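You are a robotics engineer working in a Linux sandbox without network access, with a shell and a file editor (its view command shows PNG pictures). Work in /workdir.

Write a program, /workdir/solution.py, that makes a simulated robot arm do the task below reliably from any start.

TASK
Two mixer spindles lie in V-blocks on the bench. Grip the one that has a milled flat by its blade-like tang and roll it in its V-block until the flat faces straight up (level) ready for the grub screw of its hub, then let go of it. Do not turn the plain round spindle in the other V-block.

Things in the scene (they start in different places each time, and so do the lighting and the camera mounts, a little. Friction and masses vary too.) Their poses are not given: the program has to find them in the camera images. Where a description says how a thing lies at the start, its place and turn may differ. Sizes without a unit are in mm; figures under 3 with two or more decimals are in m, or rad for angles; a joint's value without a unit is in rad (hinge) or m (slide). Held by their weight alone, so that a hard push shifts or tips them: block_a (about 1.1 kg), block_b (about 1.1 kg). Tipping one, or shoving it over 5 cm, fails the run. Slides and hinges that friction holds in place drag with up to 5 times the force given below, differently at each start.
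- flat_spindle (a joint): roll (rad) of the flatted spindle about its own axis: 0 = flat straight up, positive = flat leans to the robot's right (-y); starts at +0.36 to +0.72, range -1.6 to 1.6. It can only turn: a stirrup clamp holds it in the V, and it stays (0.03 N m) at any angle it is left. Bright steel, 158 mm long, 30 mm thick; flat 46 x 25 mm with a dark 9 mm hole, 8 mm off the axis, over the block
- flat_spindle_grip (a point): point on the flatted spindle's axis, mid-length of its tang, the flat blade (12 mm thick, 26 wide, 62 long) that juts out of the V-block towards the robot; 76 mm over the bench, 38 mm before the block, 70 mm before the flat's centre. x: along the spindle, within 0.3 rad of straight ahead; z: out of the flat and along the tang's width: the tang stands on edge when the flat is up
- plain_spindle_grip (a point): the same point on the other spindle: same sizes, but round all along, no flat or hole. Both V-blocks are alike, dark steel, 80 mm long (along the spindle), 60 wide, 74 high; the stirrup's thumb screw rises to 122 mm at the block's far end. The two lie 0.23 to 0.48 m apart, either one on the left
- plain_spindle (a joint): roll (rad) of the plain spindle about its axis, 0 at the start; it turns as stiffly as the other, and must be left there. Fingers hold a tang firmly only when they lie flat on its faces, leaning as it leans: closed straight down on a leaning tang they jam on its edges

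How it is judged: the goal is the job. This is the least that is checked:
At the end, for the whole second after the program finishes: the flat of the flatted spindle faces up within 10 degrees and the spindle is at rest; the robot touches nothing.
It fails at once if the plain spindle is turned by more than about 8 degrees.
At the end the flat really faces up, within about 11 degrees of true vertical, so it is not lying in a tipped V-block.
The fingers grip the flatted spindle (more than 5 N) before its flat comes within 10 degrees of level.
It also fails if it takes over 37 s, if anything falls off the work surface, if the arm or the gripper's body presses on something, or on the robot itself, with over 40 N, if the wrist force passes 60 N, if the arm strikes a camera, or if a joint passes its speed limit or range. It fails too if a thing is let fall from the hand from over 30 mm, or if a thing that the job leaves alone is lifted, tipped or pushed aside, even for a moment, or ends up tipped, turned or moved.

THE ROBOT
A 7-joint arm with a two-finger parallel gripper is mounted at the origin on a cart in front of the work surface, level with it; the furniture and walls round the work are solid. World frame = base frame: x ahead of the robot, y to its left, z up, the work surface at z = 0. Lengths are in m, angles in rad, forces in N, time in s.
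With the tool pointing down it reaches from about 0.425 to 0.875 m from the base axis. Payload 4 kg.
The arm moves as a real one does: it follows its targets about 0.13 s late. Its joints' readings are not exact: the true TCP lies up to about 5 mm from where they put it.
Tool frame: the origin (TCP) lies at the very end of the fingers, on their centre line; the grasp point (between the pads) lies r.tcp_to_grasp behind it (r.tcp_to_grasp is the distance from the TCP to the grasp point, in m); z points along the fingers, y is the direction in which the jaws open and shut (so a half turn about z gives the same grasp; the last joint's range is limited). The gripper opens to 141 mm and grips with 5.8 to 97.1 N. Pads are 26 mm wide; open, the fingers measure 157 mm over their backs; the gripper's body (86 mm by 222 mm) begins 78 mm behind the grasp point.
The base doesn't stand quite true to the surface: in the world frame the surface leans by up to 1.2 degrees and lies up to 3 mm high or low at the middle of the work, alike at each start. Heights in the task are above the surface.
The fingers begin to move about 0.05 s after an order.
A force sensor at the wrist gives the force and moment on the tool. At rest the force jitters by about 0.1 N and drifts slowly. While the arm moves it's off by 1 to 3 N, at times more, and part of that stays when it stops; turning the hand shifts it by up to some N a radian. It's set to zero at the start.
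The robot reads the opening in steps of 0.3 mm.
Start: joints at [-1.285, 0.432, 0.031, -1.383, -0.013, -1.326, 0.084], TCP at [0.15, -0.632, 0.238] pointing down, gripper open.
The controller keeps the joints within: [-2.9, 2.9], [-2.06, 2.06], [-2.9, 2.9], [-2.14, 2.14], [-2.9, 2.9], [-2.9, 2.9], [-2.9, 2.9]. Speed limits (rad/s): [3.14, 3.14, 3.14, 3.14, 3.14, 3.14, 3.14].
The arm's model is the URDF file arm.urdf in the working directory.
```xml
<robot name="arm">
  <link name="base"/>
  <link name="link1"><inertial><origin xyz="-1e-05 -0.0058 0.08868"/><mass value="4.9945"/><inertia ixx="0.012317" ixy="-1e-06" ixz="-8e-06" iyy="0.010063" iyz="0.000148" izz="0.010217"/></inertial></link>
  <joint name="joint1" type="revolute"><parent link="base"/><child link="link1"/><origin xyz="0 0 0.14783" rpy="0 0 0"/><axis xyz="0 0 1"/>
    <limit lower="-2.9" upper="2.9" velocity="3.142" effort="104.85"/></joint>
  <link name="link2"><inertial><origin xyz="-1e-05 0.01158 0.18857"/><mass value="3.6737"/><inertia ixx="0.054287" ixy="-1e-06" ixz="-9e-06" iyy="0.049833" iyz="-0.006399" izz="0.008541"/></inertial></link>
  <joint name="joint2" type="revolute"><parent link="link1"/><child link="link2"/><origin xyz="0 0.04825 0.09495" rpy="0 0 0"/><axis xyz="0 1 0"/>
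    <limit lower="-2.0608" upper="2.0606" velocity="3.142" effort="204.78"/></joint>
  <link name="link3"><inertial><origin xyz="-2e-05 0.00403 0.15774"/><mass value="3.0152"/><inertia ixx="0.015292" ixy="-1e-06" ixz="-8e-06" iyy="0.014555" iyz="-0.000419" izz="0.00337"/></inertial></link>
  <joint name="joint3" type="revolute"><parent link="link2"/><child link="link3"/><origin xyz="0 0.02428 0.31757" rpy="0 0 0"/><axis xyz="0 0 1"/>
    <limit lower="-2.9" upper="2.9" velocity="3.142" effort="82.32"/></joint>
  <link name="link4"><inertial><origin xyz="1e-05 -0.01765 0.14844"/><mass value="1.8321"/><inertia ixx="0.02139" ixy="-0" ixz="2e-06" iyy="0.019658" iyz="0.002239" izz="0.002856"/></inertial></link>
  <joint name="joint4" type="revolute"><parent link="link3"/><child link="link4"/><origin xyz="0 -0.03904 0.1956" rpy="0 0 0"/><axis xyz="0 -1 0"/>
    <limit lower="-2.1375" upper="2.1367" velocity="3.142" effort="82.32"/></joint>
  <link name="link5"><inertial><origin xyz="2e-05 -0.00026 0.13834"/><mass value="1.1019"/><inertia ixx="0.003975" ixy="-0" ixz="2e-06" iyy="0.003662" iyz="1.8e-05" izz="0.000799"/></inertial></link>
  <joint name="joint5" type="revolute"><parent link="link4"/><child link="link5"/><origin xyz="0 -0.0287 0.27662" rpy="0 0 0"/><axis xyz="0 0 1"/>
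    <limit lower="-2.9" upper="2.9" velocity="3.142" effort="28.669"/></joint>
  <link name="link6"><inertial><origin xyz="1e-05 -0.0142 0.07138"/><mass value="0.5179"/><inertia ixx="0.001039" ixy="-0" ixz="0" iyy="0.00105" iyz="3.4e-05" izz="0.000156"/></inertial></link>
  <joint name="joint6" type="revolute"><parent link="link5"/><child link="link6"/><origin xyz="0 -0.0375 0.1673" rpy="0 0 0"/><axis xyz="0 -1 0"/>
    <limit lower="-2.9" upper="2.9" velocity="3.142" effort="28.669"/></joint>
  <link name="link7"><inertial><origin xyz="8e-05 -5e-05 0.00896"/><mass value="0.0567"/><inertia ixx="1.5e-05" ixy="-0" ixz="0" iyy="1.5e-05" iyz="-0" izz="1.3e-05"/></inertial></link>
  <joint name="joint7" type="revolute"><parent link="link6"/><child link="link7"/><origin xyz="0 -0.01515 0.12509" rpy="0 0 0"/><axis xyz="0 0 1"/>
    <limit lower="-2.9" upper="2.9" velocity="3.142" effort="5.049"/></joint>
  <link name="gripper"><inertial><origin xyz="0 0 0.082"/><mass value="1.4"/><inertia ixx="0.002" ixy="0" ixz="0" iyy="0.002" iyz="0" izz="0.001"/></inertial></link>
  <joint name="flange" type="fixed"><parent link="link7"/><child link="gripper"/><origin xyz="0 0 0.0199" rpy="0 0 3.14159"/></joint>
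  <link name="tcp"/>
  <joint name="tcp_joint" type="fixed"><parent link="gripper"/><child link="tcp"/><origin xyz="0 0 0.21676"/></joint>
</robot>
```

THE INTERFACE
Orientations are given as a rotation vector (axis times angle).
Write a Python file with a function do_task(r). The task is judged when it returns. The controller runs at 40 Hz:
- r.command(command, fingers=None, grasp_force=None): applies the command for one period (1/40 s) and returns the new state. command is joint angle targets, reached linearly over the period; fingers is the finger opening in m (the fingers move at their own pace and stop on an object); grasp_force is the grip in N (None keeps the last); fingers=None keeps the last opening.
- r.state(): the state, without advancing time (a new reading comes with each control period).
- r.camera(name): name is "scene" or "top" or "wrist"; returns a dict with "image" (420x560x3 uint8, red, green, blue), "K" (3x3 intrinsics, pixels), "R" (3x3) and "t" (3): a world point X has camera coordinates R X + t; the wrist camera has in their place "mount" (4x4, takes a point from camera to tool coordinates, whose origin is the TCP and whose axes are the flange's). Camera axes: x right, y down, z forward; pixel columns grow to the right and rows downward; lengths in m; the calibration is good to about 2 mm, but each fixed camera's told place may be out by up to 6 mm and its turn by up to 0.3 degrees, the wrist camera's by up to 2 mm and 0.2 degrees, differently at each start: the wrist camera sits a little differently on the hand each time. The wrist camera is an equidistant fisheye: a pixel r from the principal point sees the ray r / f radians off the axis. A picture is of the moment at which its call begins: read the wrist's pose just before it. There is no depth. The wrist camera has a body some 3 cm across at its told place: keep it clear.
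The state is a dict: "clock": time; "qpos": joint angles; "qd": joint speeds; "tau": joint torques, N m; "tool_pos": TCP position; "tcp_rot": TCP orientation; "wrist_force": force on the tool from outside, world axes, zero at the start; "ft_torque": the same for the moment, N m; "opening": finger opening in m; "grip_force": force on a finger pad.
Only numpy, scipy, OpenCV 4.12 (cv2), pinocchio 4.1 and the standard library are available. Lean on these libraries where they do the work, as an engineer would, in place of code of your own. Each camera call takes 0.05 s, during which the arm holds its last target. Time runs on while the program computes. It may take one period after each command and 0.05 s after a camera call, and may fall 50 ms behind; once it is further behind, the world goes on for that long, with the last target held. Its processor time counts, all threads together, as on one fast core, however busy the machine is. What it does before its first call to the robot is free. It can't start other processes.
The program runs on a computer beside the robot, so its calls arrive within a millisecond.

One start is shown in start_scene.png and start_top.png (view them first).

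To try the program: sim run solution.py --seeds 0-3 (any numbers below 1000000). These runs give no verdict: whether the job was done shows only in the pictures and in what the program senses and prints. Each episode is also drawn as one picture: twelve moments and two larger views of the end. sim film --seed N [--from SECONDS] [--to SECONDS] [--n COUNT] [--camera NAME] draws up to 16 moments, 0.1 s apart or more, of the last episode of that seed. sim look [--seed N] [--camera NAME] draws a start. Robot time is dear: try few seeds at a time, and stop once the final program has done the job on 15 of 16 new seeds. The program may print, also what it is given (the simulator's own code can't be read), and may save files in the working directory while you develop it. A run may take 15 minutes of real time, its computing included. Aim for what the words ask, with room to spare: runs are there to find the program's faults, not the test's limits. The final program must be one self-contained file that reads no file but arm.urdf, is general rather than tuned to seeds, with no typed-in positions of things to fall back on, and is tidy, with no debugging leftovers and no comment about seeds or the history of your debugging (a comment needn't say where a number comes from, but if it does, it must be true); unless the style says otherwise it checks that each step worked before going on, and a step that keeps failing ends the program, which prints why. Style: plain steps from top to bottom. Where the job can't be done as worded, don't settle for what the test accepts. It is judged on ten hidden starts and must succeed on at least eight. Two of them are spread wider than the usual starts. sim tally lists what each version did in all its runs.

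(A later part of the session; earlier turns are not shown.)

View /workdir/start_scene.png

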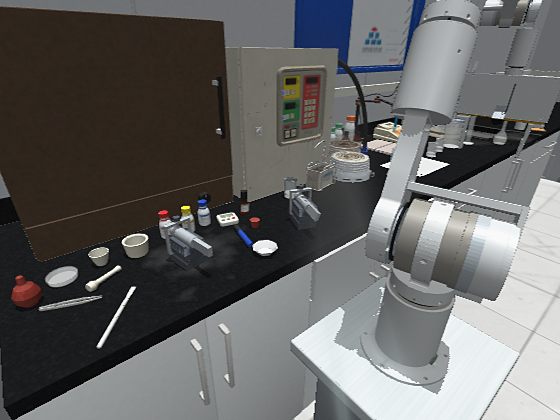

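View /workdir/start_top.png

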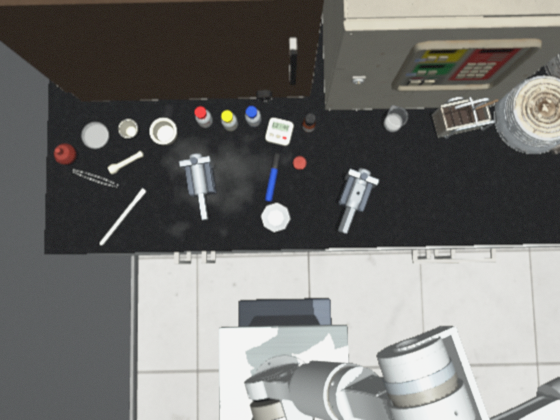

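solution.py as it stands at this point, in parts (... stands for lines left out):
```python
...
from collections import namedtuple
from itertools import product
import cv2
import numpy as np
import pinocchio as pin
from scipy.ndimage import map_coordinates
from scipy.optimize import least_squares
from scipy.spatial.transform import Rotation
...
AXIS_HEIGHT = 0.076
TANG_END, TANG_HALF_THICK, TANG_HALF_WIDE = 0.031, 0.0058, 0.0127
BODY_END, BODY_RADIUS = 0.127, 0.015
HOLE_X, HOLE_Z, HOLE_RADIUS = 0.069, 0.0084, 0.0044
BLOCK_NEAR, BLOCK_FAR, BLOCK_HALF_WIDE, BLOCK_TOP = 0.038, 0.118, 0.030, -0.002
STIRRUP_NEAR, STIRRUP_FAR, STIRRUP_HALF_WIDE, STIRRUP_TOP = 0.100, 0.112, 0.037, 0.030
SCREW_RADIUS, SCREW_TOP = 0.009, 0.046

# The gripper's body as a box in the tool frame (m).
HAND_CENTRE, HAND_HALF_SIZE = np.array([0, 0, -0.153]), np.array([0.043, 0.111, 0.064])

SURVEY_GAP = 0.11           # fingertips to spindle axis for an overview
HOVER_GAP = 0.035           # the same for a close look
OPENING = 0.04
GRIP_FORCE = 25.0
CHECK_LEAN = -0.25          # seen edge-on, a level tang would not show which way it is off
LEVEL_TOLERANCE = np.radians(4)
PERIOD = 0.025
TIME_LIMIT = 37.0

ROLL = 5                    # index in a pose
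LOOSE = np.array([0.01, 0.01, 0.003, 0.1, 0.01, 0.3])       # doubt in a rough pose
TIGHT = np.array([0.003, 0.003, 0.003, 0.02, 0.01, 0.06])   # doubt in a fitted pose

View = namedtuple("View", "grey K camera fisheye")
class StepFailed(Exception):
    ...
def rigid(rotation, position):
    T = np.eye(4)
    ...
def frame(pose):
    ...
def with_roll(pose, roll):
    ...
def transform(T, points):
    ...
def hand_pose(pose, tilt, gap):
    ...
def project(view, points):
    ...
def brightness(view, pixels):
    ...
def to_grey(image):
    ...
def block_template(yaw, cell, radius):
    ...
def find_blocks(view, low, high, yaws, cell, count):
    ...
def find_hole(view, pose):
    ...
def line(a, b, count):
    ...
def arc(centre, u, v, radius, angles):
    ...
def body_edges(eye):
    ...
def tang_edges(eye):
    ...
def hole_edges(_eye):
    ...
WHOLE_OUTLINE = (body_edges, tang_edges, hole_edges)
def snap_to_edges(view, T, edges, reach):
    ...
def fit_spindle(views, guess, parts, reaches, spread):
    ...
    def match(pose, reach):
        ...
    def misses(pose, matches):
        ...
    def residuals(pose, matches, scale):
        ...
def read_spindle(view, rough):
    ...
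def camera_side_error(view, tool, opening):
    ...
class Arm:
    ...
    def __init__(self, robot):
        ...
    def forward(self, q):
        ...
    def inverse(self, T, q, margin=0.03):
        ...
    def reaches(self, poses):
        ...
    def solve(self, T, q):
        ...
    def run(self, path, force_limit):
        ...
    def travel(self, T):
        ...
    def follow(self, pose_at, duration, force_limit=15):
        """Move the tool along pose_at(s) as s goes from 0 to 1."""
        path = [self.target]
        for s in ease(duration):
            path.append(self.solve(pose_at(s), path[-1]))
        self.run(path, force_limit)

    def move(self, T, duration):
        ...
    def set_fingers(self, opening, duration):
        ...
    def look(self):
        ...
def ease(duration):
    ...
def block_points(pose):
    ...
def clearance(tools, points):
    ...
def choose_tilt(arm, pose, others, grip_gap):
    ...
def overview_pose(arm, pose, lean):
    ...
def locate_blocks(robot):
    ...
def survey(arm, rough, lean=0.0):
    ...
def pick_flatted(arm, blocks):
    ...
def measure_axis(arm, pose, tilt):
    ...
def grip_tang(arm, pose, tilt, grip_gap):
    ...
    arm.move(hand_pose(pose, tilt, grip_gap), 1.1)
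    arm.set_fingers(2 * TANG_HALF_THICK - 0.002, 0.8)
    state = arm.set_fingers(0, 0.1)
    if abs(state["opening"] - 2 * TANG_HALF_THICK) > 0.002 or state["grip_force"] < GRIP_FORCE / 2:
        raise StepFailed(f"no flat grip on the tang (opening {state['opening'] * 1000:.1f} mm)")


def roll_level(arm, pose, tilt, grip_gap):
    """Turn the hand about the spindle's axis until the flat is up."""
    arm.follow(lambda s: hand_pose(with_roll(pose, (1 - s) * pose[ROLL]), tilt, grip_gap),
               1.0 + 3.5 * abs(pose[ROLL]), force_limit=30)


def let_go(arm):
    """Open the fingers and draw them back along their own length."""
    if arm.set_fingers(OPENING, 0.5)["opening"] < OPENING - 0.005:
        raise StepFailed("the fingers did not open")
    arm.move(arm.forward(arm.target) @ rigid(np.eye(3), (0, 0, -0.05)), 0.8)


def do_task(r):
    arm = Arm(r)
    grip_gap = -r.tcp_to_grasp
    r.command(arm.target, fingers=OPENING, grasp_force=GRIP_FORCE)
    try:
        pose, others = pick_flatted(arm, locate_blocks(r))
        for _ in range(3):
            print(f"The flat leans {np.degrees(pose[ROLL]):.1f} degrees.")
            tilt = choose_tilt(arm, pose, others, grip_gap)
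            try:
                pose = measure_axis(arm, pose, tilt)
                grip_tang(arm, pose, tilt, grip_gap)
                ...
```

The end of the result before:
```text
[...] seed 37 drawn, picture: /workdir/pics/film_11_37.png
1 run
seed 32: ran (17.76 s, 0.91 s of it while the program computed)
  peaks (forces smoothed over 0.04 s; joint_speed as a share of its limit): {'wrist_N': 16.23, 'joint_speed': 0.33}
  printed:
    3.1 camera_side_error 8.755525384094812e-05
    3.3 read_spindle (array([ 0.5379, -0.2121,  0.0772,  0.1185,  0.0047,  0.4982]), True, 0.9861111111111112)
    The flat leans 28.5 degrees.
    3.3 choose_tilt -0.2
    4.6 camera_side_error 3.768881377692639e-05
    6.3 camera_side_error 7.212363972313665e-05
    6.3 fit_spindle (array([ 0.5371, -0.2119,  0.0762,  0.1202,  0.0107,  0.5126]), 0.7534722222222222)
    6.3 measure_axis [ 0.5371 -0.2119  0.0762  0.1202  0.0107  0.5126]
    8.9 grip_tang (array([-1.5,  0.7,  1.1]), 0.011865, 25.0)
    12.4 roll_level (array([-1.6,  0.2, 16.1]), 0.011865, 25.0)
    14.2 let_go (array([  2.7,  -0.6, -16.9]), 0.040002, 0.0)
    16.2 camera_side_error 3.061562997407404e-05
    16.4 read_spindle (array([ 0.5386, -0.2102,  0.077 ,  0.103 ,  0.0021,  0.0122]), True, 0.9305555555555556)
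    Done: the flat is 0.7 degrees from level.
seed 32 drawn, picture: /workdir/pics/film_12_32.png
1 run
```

```bash
cd /workdir; python3 - <<'E'
s=open('solution.py').read()
s=s.replace('''        path = [self.target]
        for s in ease(duration):
            path.append(self.solve(pose_at(s), path[-1]))
        self.run(path, force_limit)
''','''        self.run((self.solve(pose_at(s), self.target) for s in ease(duration)), force_limit)
''')
a=s.index("def roll_level");b=s.index("def let_go")
s=s[:a]+'''def roll_level(arm, pose, tilt, grip_gap):
    """Turn the hand about the spindle's axis until the flat is up.

    The hand gives way to vertical force, as leaning on the overhanging tang would rock the block.
    """
    unloaded = arm.robot.state()["wrist_force"][2]
    lift = 0.0

    def pose_at(s):
        nonlocal lift
        load = arm.robot.state()["wrist_force"][2] - unloaded
        excess = load - np.clip(load, -FORCE_NOISE, FORCE_NOISE)
        lift = np.clip(lift + GIVE_RATE * excess * PERIOD, -0.003, 0.003)
        turned = hand_pose(with_roll(pose, (1 - s) * pose[ROLL]), tilt, grip_gap)
        return rigid(np.eye(3), (0, 0, lift)) @ turned

    arm.follow(pose_at, 1.0 + 3.5 * abs(pose[ROLL]), force_limit=30)


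'''+s[b:]
s=s.replace('''GRIP_FORCE = 25.0
''','''GRIP_FORCE = 25.0
FORCE_NOISE = 2.0           # wrist force (N) that is ignored while rolling
GIVE_RATE = 0.0002          # m/s per N beyond that
''')
open('solution.py','w').write(s)
E
cat solution.py dev/tail.py > logged.py; sim run logged.py --seeds 31;  sim run logged.py --seeds 26; python3 dev/show.py -1 -2 | cut -c1-100
```

```text
seed 31: ran (17.74 s, 0.79 s of it while the program computed)
  peaks (forces smoothed over 0.04 s; joint_speed as a share of its limit): {'wrist_N': 12.5, 'joint_speed': 0.33}
  printed:
    3.0 camera_side_error -0.0019486845962523335
    3.2 read_spindle (array([ 0.5003, -0.2059,  0.0765,  0.3673,  0.0058,  0.4508]), True, 0.9513888888888888)
    The flat leans 25.8 degrees.
    3.2 choose_tilt -0.2
    4.8 camera_side_error -0.0019951920429390054
    6.4 camera_side_error -0.001927618495466527
    6.4 fit_spindle (array([ 0.4996, -0.2057,  0.0766,  0.3657,  0.0129,  0.4579]), 0.7118055555555556)
    6.4 measure_axis [ 0.4996 -0.2057  0.0766  0.3657  0.0129  0.4579]
    9.0 grip_tang (array([-1.2,  0.5,  2.6]), 0.011865, 25.0)
    12.4 roll_level (array([ 0.6, -1.4,  3.8]), 0.011865, 25.0)
    14.1 let_go (array([ 0.5,  1.3, -6.9]), 0.040002, 0.0)
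    16.2 camera_side_error -0.0019479710921592715
    16.4 read_spindle (array([ 0.5009, -0.2045,  0.0772,  0.3536,  0.0054,  0.0079]), True, 0.9930555555555556)
    Done: the flat is 0.4 degrees from level.
seed 31 drawn, picture: /workdir/pics/film_13_31.png
1 run
seed 26: ran (19.34 s, 0.89 s of it while the program computed)
  peaks (forces smoothed over 0.04 s; joint_speed as a share of its limit): {'wrist_N': 11.32, 'joint_speed': 0.35}
  printed:
    3.1 camera_side_error 0.00022912456336547115
    3.2 read_spindle (array([ 0.4575, -0.1618,  0.077 , -0.6038,  0.0026, -0.0032]), False, 1.0)
    5.4 camera_side_error 0.00019938340449249681
    5.6 read_spindle (array([0.4757, 0.1624, 0.0729, 0.4823, 0.0084, 0.4078]), True, 1.0)
    The flat leans 23.4 degrees.
    5.6 choose_tilt -0.07999999999999999
    6.9 camera_side_error 0.00015250730274241425
    8.4 camera_side_error 0.00023209481588292103
    8.4 fit_spindle (array([0.475 , 0.1627, 0.0714, 0.4842, 0.0116, 0.4234]), 0.7847222222222222)
    8.4 measure_axis [0.475  0.1627 0.0714 0.4842 0.0116 0.4234]
    11.0 grip_tang (array([ 0.3,  0.2, -0.1]), 0.011865, 25.0)
    14.2 roll_level (array([-0.3, -0.9, -6.2]), 0.011865, 25.0)
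    15.9 let_go (array([0.4, 0.4, 6.1]), 0.040002, 0.0)
    17.8 camera_side_error 0.00019610391333561264
    18.0 read_spindle (array([0.4733, 0.1624, 0.0728, 0.4802, 0.0073, 0.0027]), True, 0.9930555555555556)
    Done: the flat is 0.2 degrees from level.
seed 26 drawn, picture: /workdir/pics/film_14_26.png
1 run
8.43 op 40.0 g 0.0 [0. 0. 0.] [-0.48 -0.17 -0.03] [ 0.01 -0.12 -0.14] [479.87 148.81 104.84]
8.58 op 40.0 g 0.0 [-0.03  0.2   0.18] [-0.48 -0.17 -0.02] [ 0.17 -0.49  1.16] [479.83 149.02 104.77
8.73 op 40.0 g 0.0 [ 0.05 -0.4   0.36] [-0.49 -0.14 -0.01] [ 1.34 -2.11  5.22] [480.2  149.69 103.29
8.88 op 40.0 g 0.0 [ 0.47 -0.24  0.06] [-0.48 -0.16 -0.02] [ 3.04 -3.47  8.57] [480.53 152.29  97.11
9.03 op 40.0 g 0.0 [-0.48  0.73  0.79] [-0.48 -0.17 -0.02] [ 2.17 -3.85  9.17] [478.06 156.52  86.59
9.18 op 40.0 g 0.0 [ 0.56  1.91 -0.58] [-0.47 -0.19 -0.02] [ 1.36 -3.16  7.65] [475.88 161.17  75.55
9.33 op 40.0 g 0.0 [ 0.15 -0.71 -0.73] [-0.5  -0.19 -0.01] [ 0.61 -1.8   4.48] [474.35 164.82  66.83
9.48 op 40.0 g 0.0 [0.43 0.41 0.27] [-0.48 -0.19 -0.02] [ 0.1  -0.48  1.25] [473.64 166.71  62.24]
9.63 op 40.0 g 0.0 [ 0.26  0.27 -0.  ] [-0.48 -0.19 -0.02] [ 0.09 -0.03  0.2 ] [473.62 167.16  61.19
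9.78 op 39.0 g 0.0 [0.29 0.46 0.04] [-0.48 -0.18 -0.02] [0.09 0.04 0.13] [473.63 167.23  61.11]
9.93 op 33.6 g 0.0 [ 0.55  0.3  -0.21] [-0.49 -0.19 -0.02] [ 0.05 -0.    0.08] [473.59 167.19  61.06
10.08 op 24.1 g 0.0 [ 0.33  0.3  -0.03] [-0.48 -0.19 -0.01] [0.02 0.05 0.03] [473.55 167.24  61.01]
10.23 op 14.6 g 0.0 [0.22 0.38 0.04] [-0.49 -0.19 -0.01] [-0.02  0.02  0.02] [473.52 167.21  61.01]
10.38 op 11.9 g 25.0 [0.13 0.23 0.15] [-0.49 -0.24  0.05] [-0.    0.05 -0.05] [473.53 167.24  60.94]
10.53 op 11.9 g 25.0 [ 0.16  0.38 -0.13] [-0.54 -0.26  0.06] [ 0.01  0.02 -0.05] [473.55 167.21  60.
10.68 op 11.9 g 25.0 [ 0.08  0.59 -0.28] [-0.51 -0.26  0.05] [ 0.    0.02 -0.05] [473.54 167.21  60.
10.83 op 11.9 g 25.0 [ 0.25  0.28 -0.12] [-0.52 -0.27  0.04] [ 0.03  0.01 -0.01] [473.57 167.2   60.
10.98 op 11.9 g 25.0 [ 0.22  0.27 -0.25] [-0.51 -0.26  0.05] [ 0.01  0.01 -0.03] [473.54 167.21  60.
11.13 op 11.9 g 25.0 [ 0.34  0.39 -0.06] [-0.51 -0.27  0.06] [ 0.02  0.04 -0.01] [473.56 167.22  60.
11.28 op 11.9 g 25.0 [-0.61 -1.72  3.89] [-0.44 -0.05  0.09] [-0.11  0.34 -0.02] [473.46 167.48  60.
11.43 op 11.9 g 25.0 [-0.34 -1.6  11.31] [ 0.43 -0.01  0.11] [-0.21  0.42 -0.29] [473.41 167.43  60.
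11.58 op 11.9 g 25.0 [-0.38 -1.48 11.52] [ 0.43 -0.06  0.09] [-0.2   0.49 -0.55] [473.53 167.31  60.
11.73 op 11.9 g 25.0 [ 0.01 -1.03 10.42] [ 0.35 -0.06  0.1 ] [-0.14  0.58 -0.75] [473.74 167.11  60.
11.88 op 11.9 g 25.0 [-0.49 -1.13 10.17] [ 0.28 -0.07  0.09] [-0.14  0.7  -0.98] [473.93 166.86  60.
12.03 op 11.9 g 25.0 [-0.67 -1.6   8.12] [ 0.21 -0.08  0.08] [-0.05  0.71 -1.18] [474.24 166.44  60.
12.18 op 11.9 g 25.0 [-0.23 -0.44  7.41] [ 0.12 -0.16  0.03] [ 0.06  0.81 -1.34] [474.59 166.09  60.
12.33 op 11.9 g 25.0 [-0.08 -1.07  6.34] [ 0.04 -0.29  0.  ] [ 0.14  0.89 -1.47] [474.93 165.68  60.
12.48 op 11.9 g 25.0 [ 1.11 -1.35  5.19] [-0.04 -0.39 -0.07] [ 0.13  1.07 -1.59] [475.16 165.41  60.
12.63 op 11.9 g 25.0 [ 0.27 -1.11  4.99] [ 0.1  -0.44 -0.08] [-0.01  1.54 -1.66] [475.24 165.45  60.
12.78 op 11.9 g 25.0 [ 0.71 -0.6   4.53] [ 0.04 -0.48 -0.07] [-0.09  1.86 -1.75] [475.33 165.43  60.
12.93 op 11.9 g 25.0 [ 1.54 -0.35  3.28] [ 0.07 -0.56 -0.08] [-0.03  1.83 -1.77] [475.53 165.14  60.
13.08 op 11.9 g 25.0 [ 3.06 -0.09 -0.42] [ 0.27 -0.71 -0.12] [-0.01  1.61 -1.75] [475.65 164.75  60.
13.23 op 11.9 g 25.0 [ 2.32  1.13 -1.94] [ 0.34 -0.49 -0.05] [-0.99  0.75 -1.56] [474.71 163.8   60.
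13.38 op 11.9 g 25.0 [ 1.19  0.59 -3.85] [ 0.24 -0.21 -0.  ] [-1.35  0.22 -1.2 ] [474.37 163.24  60.
13.53 op 11.9 g 25.0 [ 1.23  0.73 -4.89] [0.17 0.01 0.01] [-1.31 -0.07 -0.92] [474.41 162.95  61.03]
13.68 op 11.9 g 25.0 [ 1.1   0.18 -5.4 ] [ 0.16 -0.01 -0.01] [-1.87 -0.65 -0.71] [473.84 162.37  61.
13.83 op 11.9 g 25.0 [ 0.06 -0.14 -4.93] [0.01 0.32 0.01] [-2.03 -0.79 -0.59] [473.69 162.23  61.36]
13.98 op 11.9 g 25.0 [-0.72 -0.5  -5.18] [-0.14  0.52 -0.01] [-1.8  -0.73 -0.54] [473.91 162.29  61.
14.13 op 11.9 g 25.0 [-0.42 -0.62 -6.17] [-0.18  0.57 -0.  ] [-1.35 -0.6  -0.55] [474.36 162.42  61.
14.28 op 11.9 g 25.0 [-0.31 -0.25 -6.92] [-0.19  0.62 -0.01] [-1.15 -0.43 -0.58] [474.56 162.59  61.
14.43 op 16.3 g 0.0 [ 0.21 -0.37 -0.63] [ 0.01  0.05 -0.02] [ 0.53 -0.01  0.35] [476.25 163.01  62.3
14.58 op 29.5 g 0.0 [ 0.12 -0.05 -0.37] [ 0.03  0.06 -0.02] [0.66 0.11 0.51] [476.37 163.13  62.46]
14.73 op 39.0 g 0.0 [ 0.35 -0.37 -0.39] [ 0.01  0.07 -0.01] [0.67 0.12 0.52] [476.39 163.14  62.47]
14.88 op 40.0 g 0.0 [ 0.11 -0.43 -0.18] [ 0.02  0.07 -0.01] [0.86 0.18 0.6 ] [476.57 163.2   62.55]
15.03 op 40.0 g 0.0 [ 0.4  -0.51 -0.52] [ 0.02  0.05 -0.  ] [1.02 0.23 0.34] [476.72 163.24  62.65]
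15.18 op 40.0 g 0.0 [ 0.15  0.1  -0.4 ] [ 0.03  0.05 -0.  ] [ 1.68  0.62 -4.72] [476.98 163.42  64.1
15.33 op 40.0 g 0.0 [ 0.18 -0.92 -0.79] [ 0.01  0.06 -0.02] [  1.38   0.29 -11.41] [475.75 162.6   7
15.48 op 40.0 g 0.0 [1.27 0.76 1.39] [ 0.03  0.06 -0.02] [  1.34   0.61 -12.57] [474.7  162.39  88.0
15.63 op 40.0 g 0.0 [0.36 0.28 0.92] [ 0.01  0.07 -0.01] [ 0.97  0.76 -7.35] [473.75 162.24 103.  ]
15.78 op 40.0 g 0.0 [ 0.04 -0.36  0.28] [ 0.03  0.07 -0.01] [ 0.32  0.69 -1.36] [473.01 162.12 110.4
15.93 op 40.0 g 0.0 [ 0.34 -0.22 -0.4 ] [ 0.02  0.06 -0.02] [-0.13  0.21 -0.25] [472.56 161.64 111.5
6.46 op 40.0 g 0.0 [0. 0. 0.] [-0.61  0.04  0.02] [ 0.07 -0.17 -0.03] [ 499.45 -222.43  107.42]
6.61 op 40.0 g 0.0 [0.27 0.09 0.24] [-0.6   0.04  0.01] [ 0.06 -0.71  1.18] [ 499.45 -222.28  107.34
6.76 op 40.0 g 0.0 [0.23 0.22 0.49] [-0.6   0.03  0.01] [ 0.69 -2.97  5.3 ] [ 500.15 -221.78  106.3 
6.91 op 40.0 g 0.0 [ 0.12 -0.63 -0.12] [-0.61  0.05  0.02] [ 1.05 -4.58  7.99] [ 500.61 -218.63  100
7.06 op 40.0 g 0.0 [ 0.29  0.63 -0.82] [-0.61  0.04  0.02] [ 0.49 -4.53  8.53] [ 500.17 -213.03   90
7.21 op 40.0 g 0.0 [ 0.6  -0.19  1.13] [-0.61  0.04  0.03] [ 0.09 -3.74  7.13] [ 499.88 -207.47   79
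7.36 op 40.0 g 0.0 [ 0.18  0.38 -0.05] [-0.62  0.04  0.02] [-0.   -2.02  4.19] [ 499.85 -202.98   71
7.51 op 40.0 g 0.0 [0.44 0.16 0.05] [-0.61  0.03  0.02] [-0.01 -0.5   1.17] [ 499.86 -200.78   67.59
7.66 op 40.0 g 0.0 [ 0.64 -0.17  0.54] [-0.62  0.03  0.02] [ 0.03 -0.11  0.17] [ 499.89 -200.39   66
7.81 op 39.0 g 0.0 [ 0.67 -0.25  0.28] [-0.61  0.03  0.02] [-0.   -0.1   0.05] [ 499.87 -200.37   66
7.96 op 33.6 g 0.0 [0.88 0.01 0.25] [-0.61  0.03  0.03] [ 0.02 -0.08  0.06] [ 499.88 -200.35   66.48
8.11 op 24.1 g 0.0 [0.58 0.19 0.09] [-0.61  0.03  0.03] [-0.03 -0.09 -0.01] [ 499.84 -200.37   66.41
8.26 op 14.6 g 0.0 [ 0.74 -0.11  0.48] [-0.62  0.03  0.02] [-0.05 -0.1  -0.  ] [ 499.82 -200.37   66
8.41 op 11.9 g 25.0 [-0.8   0.54  3.01] [-0.12  0.14  0.21] [-0.09  0.23  0.07] [ 499.77 -200.05   6
8.56 op 11.9 g 25.0 [-0.78  0.67  2.66] [-0.15  0.16  0.21] [-0.05  0.24  0.11] [ 499.82 -200.04   6
8.71 op 11.9 g 25.0 [-1.2   0.6   2.56] [-0.17  0.15  0.22] [-0.04  0.23  0.09] [ 499.82 -200.05   6
8.86 op 11.9 g 25.0 [-1.04  0.47  2.81] [-0.19  0.16  0.22] [-0.08  0.23  0.06] [ 499.78 -200.05   6
9.01 op 11.9 g 25.0 [-1.08  0.49  2.57] [-0.19  0.16  0.22] [-0.09  0.23  0.04] [ 499.78 -200.05   6
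9.16 op 11.9 g 25.0 [-1.04  0.56  2.86] [-0.19  0.15  0.22] [-0.07  0.2   0.08] [ 499.8  -200.09   6
9.31 op 11.9 g 25.0 [-1.46 -1.07  7.68] [0.07 0.21 0.26] [-0.11  0.3   0.04] [ 499.77 -200.03   66.4
9.46 op 11.9 g 25.0 [-0.54 -2.5  12.94] [ 0.51 -0.05  0.07] [-0.23  0.61 -0.19] [ 499.7  -199.84   6
9.61 op 11.9 g 25.0 [-0.81 -2.43 12.61] [ 0.47 -0.07  0.08] [-0.2   0.65 -0.38] [ 499.8  -200.     6
9.76 op 11.9 g 25.0 [-0.59 -2.24 11.79] [ 0.44 -0.08  0.08] [-0.2   0.71 -0.53] [ 499.91 -200.22   6
9.91 op 11.9 g 25.0 [-0.07 -2.03 11.24] [ 0.4  -0.08  0.09] [-0.13  0.74 -0.7 ] [ 500.12 -200.55   6
10.06 op 11.9 g 25.0 [-0.89 -1.6  11.65] [ 0.36 -0.07  0.1 ] [-0.05  0.81 -0.81] [ 500.37 -200.92   
10.21 op 11.9 g 25.0 [-1.74 -0.99 10.6 ] [ 0.32 -0.09  0.11] [ 0.06  0.87 -0.93] [ 500.65 -201.34   
10.36 op 11.9 g 25.0 [-1.23 -1.29  9.97] [ 0.26 -0.08  0.11] [ 0.19  0.91 -1.05] [ 500.98 -201.8    
10.51 op 11.9 g 25.0 [-0.56 -1.26  9.74] [ 0.2  -0.08  0.1 ] [ 0.29  0.98 -1.16] [ 501.27 -202.23   
10.66 op 11.9 g 25.0 [-1.39 -1.51  8.18] [ 0.14 -0.08  0.08] [ 0.46  1.03 -1.22] [ 501.61 -202.65   
10.81 op 11.9 g 25.0 [-0.91 -0.17  8.67] [ 0.14 -0.11  0.06] [ 0.56  1.18 -1.3 ] [ 501.88 -202.92   
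10.96 op 11.9 g 25.0 [-0.86 -0.88  7.73] [ 0.08 -0.12  0.01] [ 0.69  1.15 -1.34] [ 502.13 -203.29   
11.11 op 11.9 g 25.0 [-1.05 -0.65  7.81] [ 0.08 -0.14  0.01] [ 0.78  1.17 -1.43] [ 502.32 -203.52   
11.26 op 11.9 g 25.0 [-1.   -1.13  7.12] [ 0.06 -0.16 -0.01] [ 0.86  1.04 -1.45] [ 502.46 -203.8    
11.41 op 11.9 g 25.0 [-0.29 -1.02  6.65] [ 0.05 -0.15 -0.02] [ 0.93  1.06 -1.5 ] [ 502.56 -203.86   
11.56 op 11.9 g 25.0 [-0.32 -0.96  6.41] [ 0.04 -0.16 -0.01] [ 0.97  0.99 -1.55] [ 502.6  -203.95   
11.71 op 11.9 g 25.0 [-0.33 -0.87  6.34] [ 0.06 -0.16 -0.01] [ 1.01  1.02 -1.53] [ 502.64 -203.91   
11.86 op 11.9 g 25.0 [-0.41 -0.91  6.29] [ 0.06 -0.16 -0.  ] [ 0.98  1.   -1.55] [ 502.61 -203.94   
12.01 op 11.9 g 25.0 [-0.36 -0.79  6.55] [ 0.07 -0.16 -0.01] [ 1.02  1.01 -1.54] [ 502.66 -203.93   
12.16 op 11.9 g 25.0 [-0.4  -0.84  6.35] [ 0.07 -0.16 -0.01] [ 1.01  1.01 -1.54] [ 502.65 -203.92   
12.31 op 11.9 g 25.0 [-0.51 -1.    6.34] [ 0.07 -0.15 -0.01] [ 1.    0.99 -1.53] [ 502.64 -203.95   
12.46 op 11.9 g 25.0 [-0.45 -0.93  6.34] [ 0.06 -0.15 -0.01] [ 1.02  0.99 -1.54] [ 502.66 -203.94   
12.61 op 18.0 g 0.0 [-0.44  0.89 -0.22] [-0.    0.32  0.02] [-1.63  2.06 -2.63] [ 500.01 -202.87   6
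12.76 op 31.9 g 0.0 [0.24 0.46 0.06] [-0.05  0.23  0.01] [-1.54  1.46 -1.65] [ 500.09 -203.48   65.9
12.91 op 39.3 g 0.0 [ 0.04  0.1  -0.18] [-0.06  0.24  0.  ] [-1.45  1.12 -0.88] [ 500.18 -203.82   6
13.06 op 40.0 g 0.0 [-0.08 -0.01  0.18] [-0.04  0.24 -0.  ] [-1.34  0.93 -0.48] [ 500.3  -204.     6
13.21 op 40.0 g 0.0 [-0.09  0.29 -0.02] [-0.06  0.24 -0.  ] [-1.19  0.87 -1.11] [ 500.3  -204.12   6
13.36 op 40.0 g 0.0 [ 0.04 -0.14 -0.86] [-0.07  0.21  0.  ] [-0.02  1.38 -7.15] [ 500.05 -204.16   6
13.51 op 40.0 g 0.0 [ 0.48 -0.02 -1.14] [-0.04  0.26 -0.  ] [ -0.29   2.73 -13.81] [ 497.   -203.87 
13.66 op 40.0 g 0.0 [ 0.12  0.99 -0.69] [-0.05  0.23 -0.  ] [  1.33   1.78 -12.79] [ 495.83 -205.88 
13.81 op 40.0 g 0.0 [ 0.61 -0.22 -0.3 ] [-0.05  0.24 -0.  ] [ 1.07  0.68 -6.41] [ 494.16 -207.53  10
13.96 op 40.0 g 0.0 [ 0.14  0.17 -0.15] [-0.05  0.23 -0.01] [ 0.18  0.04 -0.99] [ 493.13 -208.22  11
14.11 op 40.0 g 0.0 [ 0.25  0.17 -0.74] [-0.05  0.23  0.  ] [-0.27  0.03 -0.31] [ 492.68 -208.23  11
```

```bash
cd /workdir; sed -n '1,45p;385,520p' solution.py; awk 'length>110' solution.py; sim run solution.py --seeds 1000-1003
```

```text
"""Roll the flatted mixer spindle in its V-block until its flat faces up.

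The top camera finds both blocks roughly. The wrist camera tells the spindles apart by the
hole and measures the flatted one's axis and roll. The hand leans as the tang leans, grips it,
turns about the spindle's axis, lets go, and looks again to check the result.

A spindle's pose is the vector (x, y, z, yaw, pitch, roll) of its grip point. In its own
frame x runs along the spindle, away from the robot, and z out of the flat.
"""
from collections import namedtuple
from itertools import product

import cv2
import numpy as np
import pinocchio as pin
from scipy.ndimage import map_coordinates
from scipy.optimize import least_squares
from scipy.spatial.transform import Rotation

# The spindle and its block (m), from the grip point, as their outlines show in the pictures.
AXIS_HEIGHT = 0.076
TANG_END, TANG_HALF_THICK, TANG_HALF_WIDE = 0.031, 0.0058, 0.0127
BODY_END, BODY_RADIUS = 0.127, 0.015
HOLE_X, HOLE_Z, HOLE_RADIUS = 0.069, 0.0084, 0.0044
BLOCK_NEAR, BLOCK_FAR, BLOCK_HALF_WIDE, BLOCK_TOP = 0.038, 0.118, 0.030, -0.002
STIRRUP_NEAR, STIRRUP_FAR, STIRRUP_HALF_WIDE, STIRRUP_TOP = 0.100, 0.112, 0.037, 0.030
SCREW_RADIUS, SCREW_TOP = 0.009, 0.046

# The gripper's body as a box in the tool frame (m).
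HAND_CENTRE, HAND_HALF_SIZE = np.array([0, 0, -0.153]), np.array([0.043, 0.111, 0.064])

SURVEY_GAP = 0.11           # fingertips to spindle axis for an overview
HOVER_GAP = 0.035           # the same for a close look
OPENING = 0.04
GRIP_FORCE = 25.0
FORCE_NOISE = 2.0           # wrist force (N) that is ignored while rolling
GIVE_RATE = 0.0002          # m/s per N beyond that
CHECK_LEAN = -0.25          # seen edge-on, a level tang would not show which way it is off
LEVEL_TOLERANCE = np.radians(4)
PERIOD = 0.025
TIME_LIMIT = 37.0

ROLL = 5                    # index in a pose
LOOSE = np.array([0.01, 0.01, 0.003, 0.1, 0.01, 0.3])       # doubt in a rough pose
TIGHT = np.array([0.003, 0.003, 0.003, 0.02, 0.01, 0.06])   # doubt in a fitted pose
        """Bring the fingers gently to `opening` and return the state once they have had time."""
        start = self.robot.state()["opening"]
        for s in np.r_[ease(duration), np.ones(10)]:
            state = self.robot.command(self.target, fingers=start + s * (opening - start))
        return state

    def look(self):
        """A wrist picture, with the camera's place corrected by where it sees the fingertips."""
        state = self.robot.state()
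        shot = self.robot.camera("wrist")
        tool = rigid(Rotation.from_rotvec(state["tcp_rot"]).as_matrix(), state["tool_pos"])
        view = View(to_grey(shot["image"]), shot["K"], tool @ shot["mount"], True)
        error = camera_side_error(view, tool, state["opening"])
        if error is not None:
            self.side_errors.append(error)
        shift = np.median(self.side_errors) if self.side_errors else 0
        return view._replace(camera=tool @ rigid(np.eye(3), (0, shift, 0)) @ shot["mount"])


def ease(duration):
    """Minimum-jerk progress from 0 to 1, one value per control period."""
    s = np.linspace(0, 1, int(duration / PERIOD) + 1)[1:]
    return s ** 3 * (10 - 15 * s + 6 * s ** 2)


# ---------------------------------------------------------------- planning

def block_points(pose):
    """Points on the upper edges of a block with its spindle and stirrup."""
    boxes = [(-TANG_END, TANG_END, TANG_HALF_THICK, TANG_HALF_WIDE),
             (TANG_END, BODY_END, 0.7 * BODY_RADIUS, BODY_RADIUS),
             (BLOCK_NEAR, BLOCK_FAR, BLOCK_HALF_WIDE, BLOCK_TOP),
             (STIRRUP_NEAR, STIRRUP_FAR, STIRRUP_HALF_WIDE, STIRRUP_TOP),
             (STIRRUP_NEAR - 0.003, STIRRUP_FAR + 0.003, SCREW_RADIUS, SCREW_TOP)]
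    points = [(x, y, top) for near, far, half_wide, top in boxes
              for x in np.linspace(near, far, 6) for y in (-half_wide, 0, half_wide)]
    return transform(frame(with_roll(pose, 0)), np.array(points))


def clearance(tools, points):
    """Least distance from the gripper's body, at any of the tool poses, to any of the points."""
    local = np.array([transform(np.linalg.inv(T), points) for T in tools])
    return np.linalg.norm(np.maximum(abs(local - HAND_CENTRE) - HAND_HALF_SIZE, 0), axis=-1).min()


def choose_tilt(arm, pose, others, grip_gap):
    """A tilt for the whole roll: in reach, clear of the blocks, and away from the back wall."""
    obstacles = np.vstack([block_points(p) for p in [pose, *others]])
    options = []
    for tilt in np.arange(-0.2, 0.66, 0.04):
        tools = [hand_pose(with_roll(pose, roll), tilt, gap)
                 for roll in np.linspace(pose[ROLL], 0, 4) for gap in (grip_gap, HOVER_GAP)]
        if len(options) < 5 and arm.reaches(tools):
            options.append((clearance(tools, obstacles), tilt))
    if not options:
        raise StepFailed("the tang is out of reach at its lean")
    room, tilt = max(options, key=lambda option: min(option[0], 0.015))
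    if room < 0.002:
        raise StepFailed("there is no room for the hand to lean beside the other block")
    return tilt


def overview_pose(arm, pose, lean):
    """The least tilted reachable tool pose high above a spindle, leaning sideways by `lean`."""
    for tilt in np.arange(0, 0.6, 0.05):
        T = hand_pose(with_roll(pose, lean), tilt, SURVEY_GAP)
        if arm.reaches([T]):
            return T
    raise StepFailed("a block is out of reach")


# ---------------------------------------------------------------- the steps

def locate_blocks(robot):
    """Rough poses of the blocks from the top camera, right to left."""
    for _ in range(3):
        shot = robot.camera("top")
        view = View(to_grey(shot["image"]), shot["K"], np.linalg.inv(rigid(shot["R"], shot["t"])), False)
        matches = find_blocks(view, (0.34, -0.5), (0.70, 0.5), np.arange(-0.9, 0.91, 0.06), 0.003, 2)
        poses = [pose for score, pose in matches if score > 0.73]
        if poses:
            return sorted(poses, key=lambda pose: pose[1])
    raise StepFailed("the top camera shows no V-block")


def survey(arm, rough, lean=0.0):
    """Look down on a spindle from high up: its pose, and whether it is the flatted one."""
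    arm.travel(overview_pose(arm, rough, lean))
    for _ in range(2):
        pose, flatted, agreement = read_spindle(arm.look(), rough)
        if agreement > 0.5:
            return pose, flatted
    raise StepFailed("the wrist camera cannot make out the spindle")


def pick_flatted(arm, blocks):
    """The flatted spindle's pose, and the poses of the other blocks."""
    blocks = list(blocks)
    for i, rough in enumerate(blocks):
        blocks[i], flatted = survey(arm, rough)
        if flatted:
            return blocks[i], blocks[:i] + blocks[i + 1:]
    raise StepFailed("no spindle shows a hole")


def measure_axis(arm, pose, tilt):
    """Refine the pose from close above both ends of the roll; the hand is left leaning."""
    arm.move(hand_pose(with_roll(pose, 0), tilt, HOVER_GAP), 1.0)
    upright = arm.look()
    arm.follow(lambda s: hand_pose(with_roll(pose, s * pose[ROLL]), tilt, HOVER_GAP),
               0.6 + 1.5 * abs(pose[ROLL]))
    refined, agreement = fit_spindle([upright, arm.look()], pose, WHOLE_OUTLINE, (4, 3, 2, 2), TIGHT)
    if agreement < 0.4 or np.linalg.norm(refined[:3] - pose[:3]) > 0.012:
        raise StepFailed("the close pictures do not agree on the spindle's pose")
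    return refined


def grip_tang(arm, pose, tilt, grip_gap):
    """Straddle the tang and close on it; its thickness shows that the pads lie flat."""
    arm.move(hand_pose(pose, tilt, grip_gap), 1.1)
    arm.set_fingers(2 * TANG_HALF_THICK - 0.002, 0.8)
    state = arm.set_fingers(0, 0.1)
    if abs(state["opening"] - 2 * TANG_HALF_THICK) > 0.002 or state["grip_force"] < GRIP_FORCE / 2:
        raise StepFailed(f"no flat grip on the tang (opening {state['opening'] * 1000:.1f} mm)")


def roll_level(arm, pose, tilt, grip_gap):
    """Turn the hand about the spindle's axis until the flat is up.

    The hand gives way to vertical force, as leaning on the overhanging tang would rock the block.
    """
    unloaded = arm.robot.state()["wrist_force"][2]
    lift = 0.0

    def pose_at(s):
        nonlocal lift
seed 1000: ran (19.27 s, 0.69 s of it while the program computed)
  peaks (forces smoothed over 0.04 s; joint_speed as a share of its limit): {'wrist_N': 12.08, 'joint_speed': 0.34}
  printed:
    The flat leans 26.1 degrees.
    Done: the flat is 0.6 degrees from level.
seed 1001: ran (18.89 s, 0.77 s of it while the program computed)
  peaks (forces smoothed over 0.04 s; joint_speed as a share of its limit): {'wrist_N': 10.91, 'joint_speed': 0.35}
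  printed:
    The flat leans 23.7 degrees.
    Done: the flat is 0.4 degrees from level.
seed 1002: ran (19.47 s, 0.75 s of it while the program computed)
  peaks (forces smoothed over 0.04 s; joint_speed as a share of its limit): {'wrist_N': 14.78, 'joint_speed': 0.34}
  printed:
    The flat leans 24.8 degrees.
    Done: the flat is 0.8 degrees from level.
seed 1003: ran (19.45 s, 0.75 s of it while the program computed)
  peaks (forces smoothed over 0.04 s; joint_speed as a share of its limit): {'wrist_N': 10.63, 'joint_speed': 0.34}
  printed:
    The flat leans 33.9 degrees.
    Done: the flat is 0.5 degrees from level.
seed 1000 drawn, picture: /workdir/pics/film_18_1000.png
seed 1001 drawn, picture: /workdir/pics/film_18_1001.png
seed 1002 drawn, picture: /workdir/pics/film_18_1002.png
seed 1003 drawn, picture: /workdir/pics/film_18_1003.png
4 run
```

```bash
cd /workdir; sim run solution.py --seeds 1004-1009
```

View /workdir/pics/film_18_1002.png

```text
seed 1004: ran (20.47 s, 0.77 s of it while the program computed)
  peaks (forces smoothed over 0.04 s; joint_speed as a share of its limit): {'wrist_N': 13.57, 'joint_speed': 0.38}
  printed:
    The flat leans 36.2 degrees.
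    Done: the flat is 0.9 degrees from level.
seed 1005: ran (17.42 s, 0.72 s of it while the program computed)
  peaks (forces smoothed over 0.04 s; joint_speed as a share of its limit): {'wrist_N': 10.72, 'joint_speed': 0.36}
  printed:
    The flat leans 25.8 degrees.
    Done: the flat is 0.3 degrees from level.
seed 1006: ran (17.29 s, 0.74 s of it while the program computed)
  peaks (forces smoothed over 0.04 s; joint_speed as a share of its limit): {'wrist_N': 11.96, 'joint_speed': 0.31}
  printed:
    The flat leans 29.4 degrees.
    Done: the flat is 0.2 degrees from level.
seed 1007: ran (16.79 s, 0.69 s of it while the program computed)
  peaks (forces smoothed over 0.04 s; joint_speed as a share of its limit): {'wrist_N': 11.61, 'joint_speed': 0.37}
  printed:
    The flat leans 20.9 degrees.
    Done: the flat is 0.7 degrees from level.
seed 1008: ran (16.93 s, 0.66 s of it while the program computed)
  peaks (forces smoothed over 0.04 s; joint_speed as a share of its limit): {'wrist_N': 13.02, 'joint_speed': 0.36}
  printed:
    The flat leans 27.5 degrees.
    Done: the flat is 0.9 degrees from level.
seed 1009: ran (18.21 s, 0.68 s of it while the program computed)
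  peaks (forces smoothed over 0.04 s; joint_speed as a share of its limit): {'wrist_N': 12.75, 'joint_speed': 0.33}
  printed:
    The flat leans 32.0 degrees.
    Done: the flat is 0.3 degrees from level.
seed 1004 drawn, picture: /workdir/pics/film_24_1004.png
seed 1005 drawn, picture: /workdir/pics/film_24_1005.png
seed 1006 drawn, picture: /workdir/pics/film_24_1006.png
seed 1007 drawn, picture: /workdir/pics/film_24_1007.png
seed 1008 drawn, picture: /workdir/pics/film_24_1008.png
seed 1009 drawn, picture: /workdir/pics/film_24_1009.png
6 run
```

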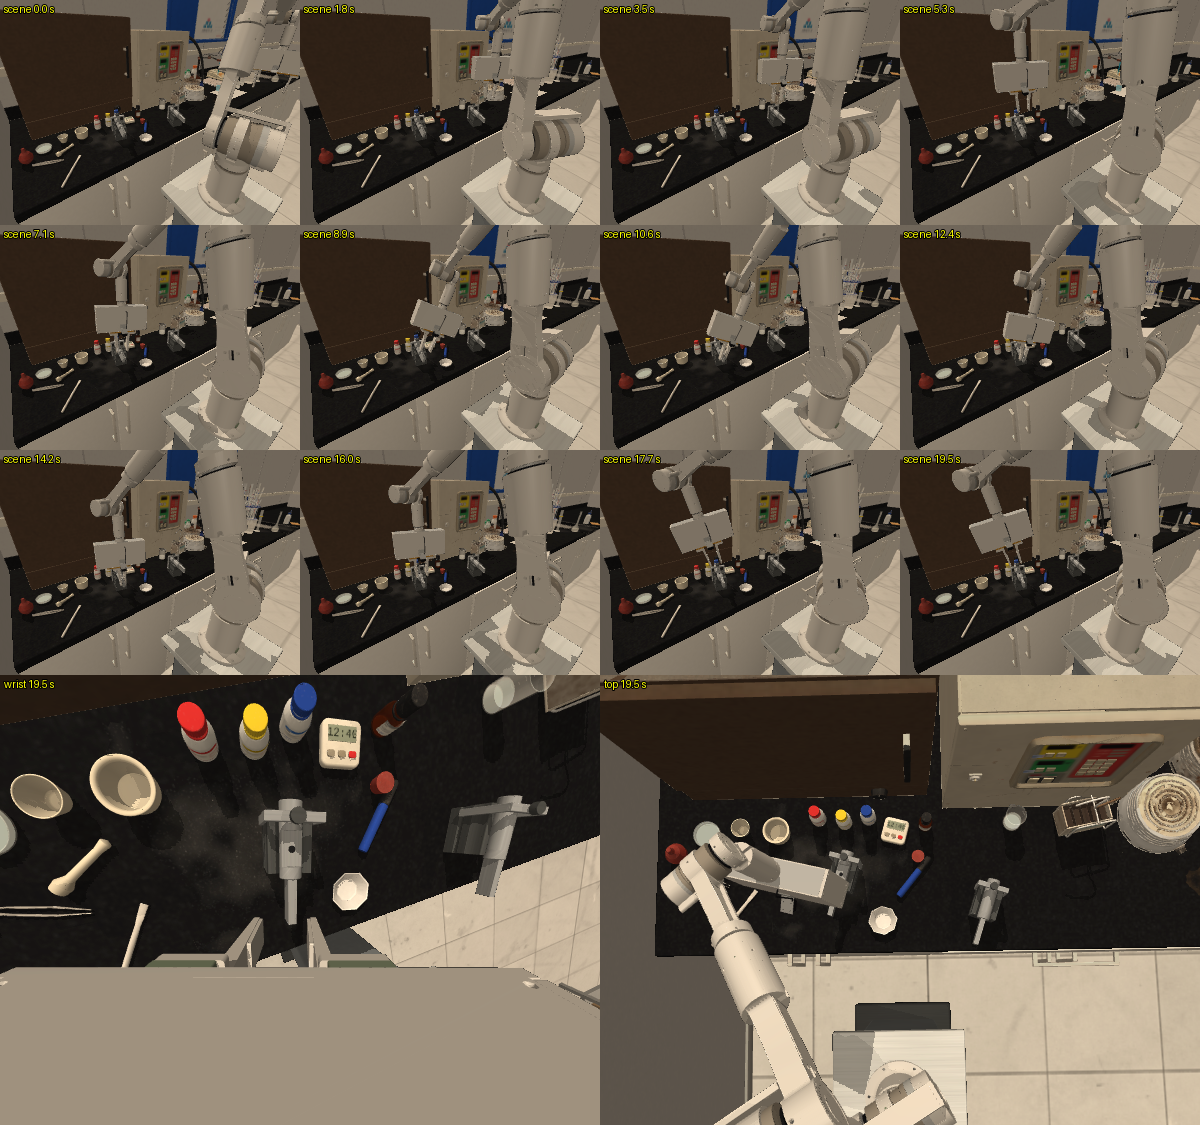

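```bash
cd /workdir; sim run solution.py --seeds 1010-1015; sim tally; python3 -c "
import cv2,glob,numpy as np
fs=sorted(glob.glob('pics/film_*_10[01][0-9].png'),key=lambda f:f[-8:])
t=[cv2.resize(cv2.imread(f)[770:970,215:365],None,fx=1.6,fy=1.6,interpolation=cv2.INTER_CUBIC) for f in fs]
t=[cv2.convertScaleAbs(x,alpha=1.3) for x in t];print(len(t))
cv2.imwrite('m.png',np.vstack([np.hstack(t[:8]),np.hstack(t[8:16])]))"
```

View /workdir/m.png

```text
seed 1010: ran (17.41 s, 0.68 s of it while the program computed)
  peaks (forces smoothed over 0.04 s; joint_speed as a share of its limit): {'wrist_N': 11.82, 'joint_speed': 0.32}
  printed:
    The flat leans 32.6 degrees.
    Done: the flat is 0.1 degrees from level.
seed 1011: ran (17.72 s, 0.77 s of it while the program computed)
  peaks (forces smoothed over 0.04 s; joint_speed as a share of its limit): {'wrist_N': 11.08, 'joint_speed': 0.34}
  printed:
    The flat leans 29.4 degrees.
    Done: the flat is -0.4 degrees from level.
seed 1012: ran (19.84 s, 0.82 s of it while the program computed)
  peaks (forces smoothed over 0.04 s; joint_speed as a share of its limit): {'wrist_N': 9.64, 'joint_speed': 0.36}
  printed:
    The flat leans 33.8 degrees.
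    Done: the flat is 0.8 degrees from level.
seed 1013: ran (19.05 s, 0.75 s of it while the program computed)
  peaks (forces smoothed over 0.04 s; joint_speed as a share of its limit): {'wrist_N': 10.69, 'joint_speed': 0.35}
  printed:
    The flat leans 30.6 degrees.
    Done: the flat is 0.2 degrees from level.
seed 1014: ran (17.47 s, 0.7 s of it while the program computed)
  peaks (forces smoothed over 0.04 s; joint_speed as a share of its limit): {'wrist_N': 13.85, 'joint_speed': 0.35}
  printed:
    The flat leans 31.0 degrees.
    Done: the flat is 1.1 degrees from level.
seed 1015: ran (17.35 s, 0.68 s of it while the program computed)
  peaks (forces smoothed over 0.04 s; joint_speed as a share of its limit): {'wrist_N': 11.67, 'joint_speed': 0.32}
  printed:
    The flat leans 25.6 degrees.
    Done: the flat is 0.3 degrees from level.
seed 1010 drawn, picture: /workdir/pics/film_30_1010.png
seed 1011 drawn, picture: /workdir/pics/film_30_1011.png
seed 1012 drawn, picture: /workdir/pics/film_30_1012.png
seed 1013 drawn, picture: /workdir/pics/film_30_1013.png
seed 1014 drawn, picture: /workdir/pics/film_30_1014.png
seed 1015 drawn, picture: /workdir/pics/film_30_1015.png
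6 run
version 1, probe0.py: 1 runs, on seeds 0; peak wrist force 1 N, highest fall 0 mm, largest shift of a thing to be left alone 0 mm
version 2, probe1.py: 1 runs, on seeds 0; peak wrist force 2 N, highest fall 0 mm, largest shift of a thing to be left alone 0 mm
version 3, logged.py: 2 runs, on seeds 0-1; peak wrist force 15 N, highest fall 0 mm, largest shift of a thing to be left alone 0 mm
version 4, logged.py: 4 runs, on seeds 4,11,27-28; peak wrist force 16 N, highest fall 0 mm, largest shift of a thing to be left alone 0 mm
version 5, logged.py: 4 runs, on seeds 26,31-32,37; peak wrist force 18 N, highest fall 0 mm, largest shift of a thing to be left alone 0 mm
version 6, logged.py: 2 runs, on seeds 26,31; peak wrist force 12 N, highest fall 0 mm, largest shift of a thing to be left alone 0 mm
version 7, solution.py as it stands: 16 runs, on seeds 1000-1015; peak wrist force 15 N, highest fall 0 mm, largest shift of a thing to be left alone 0 mm
16
```

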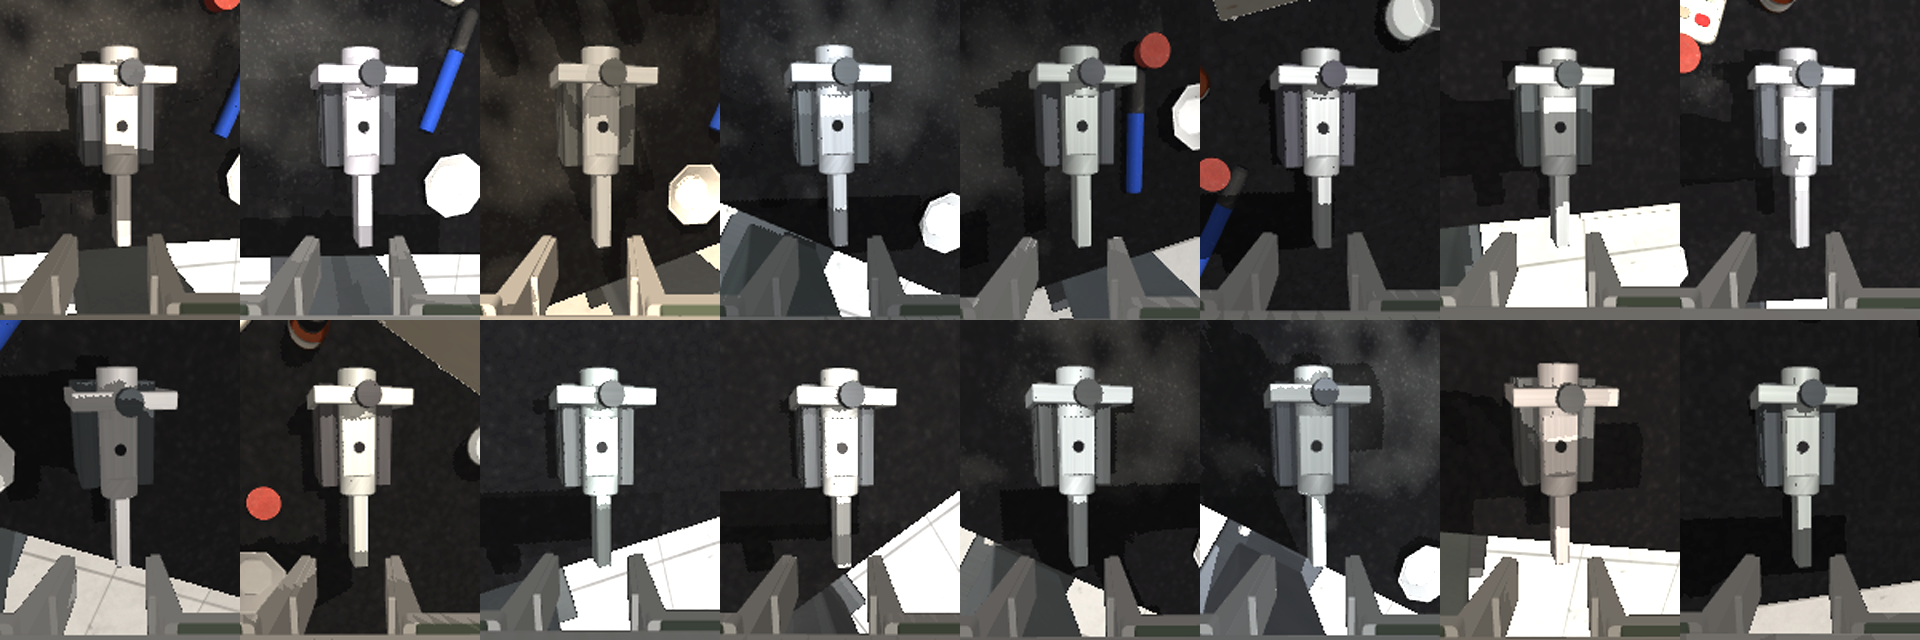

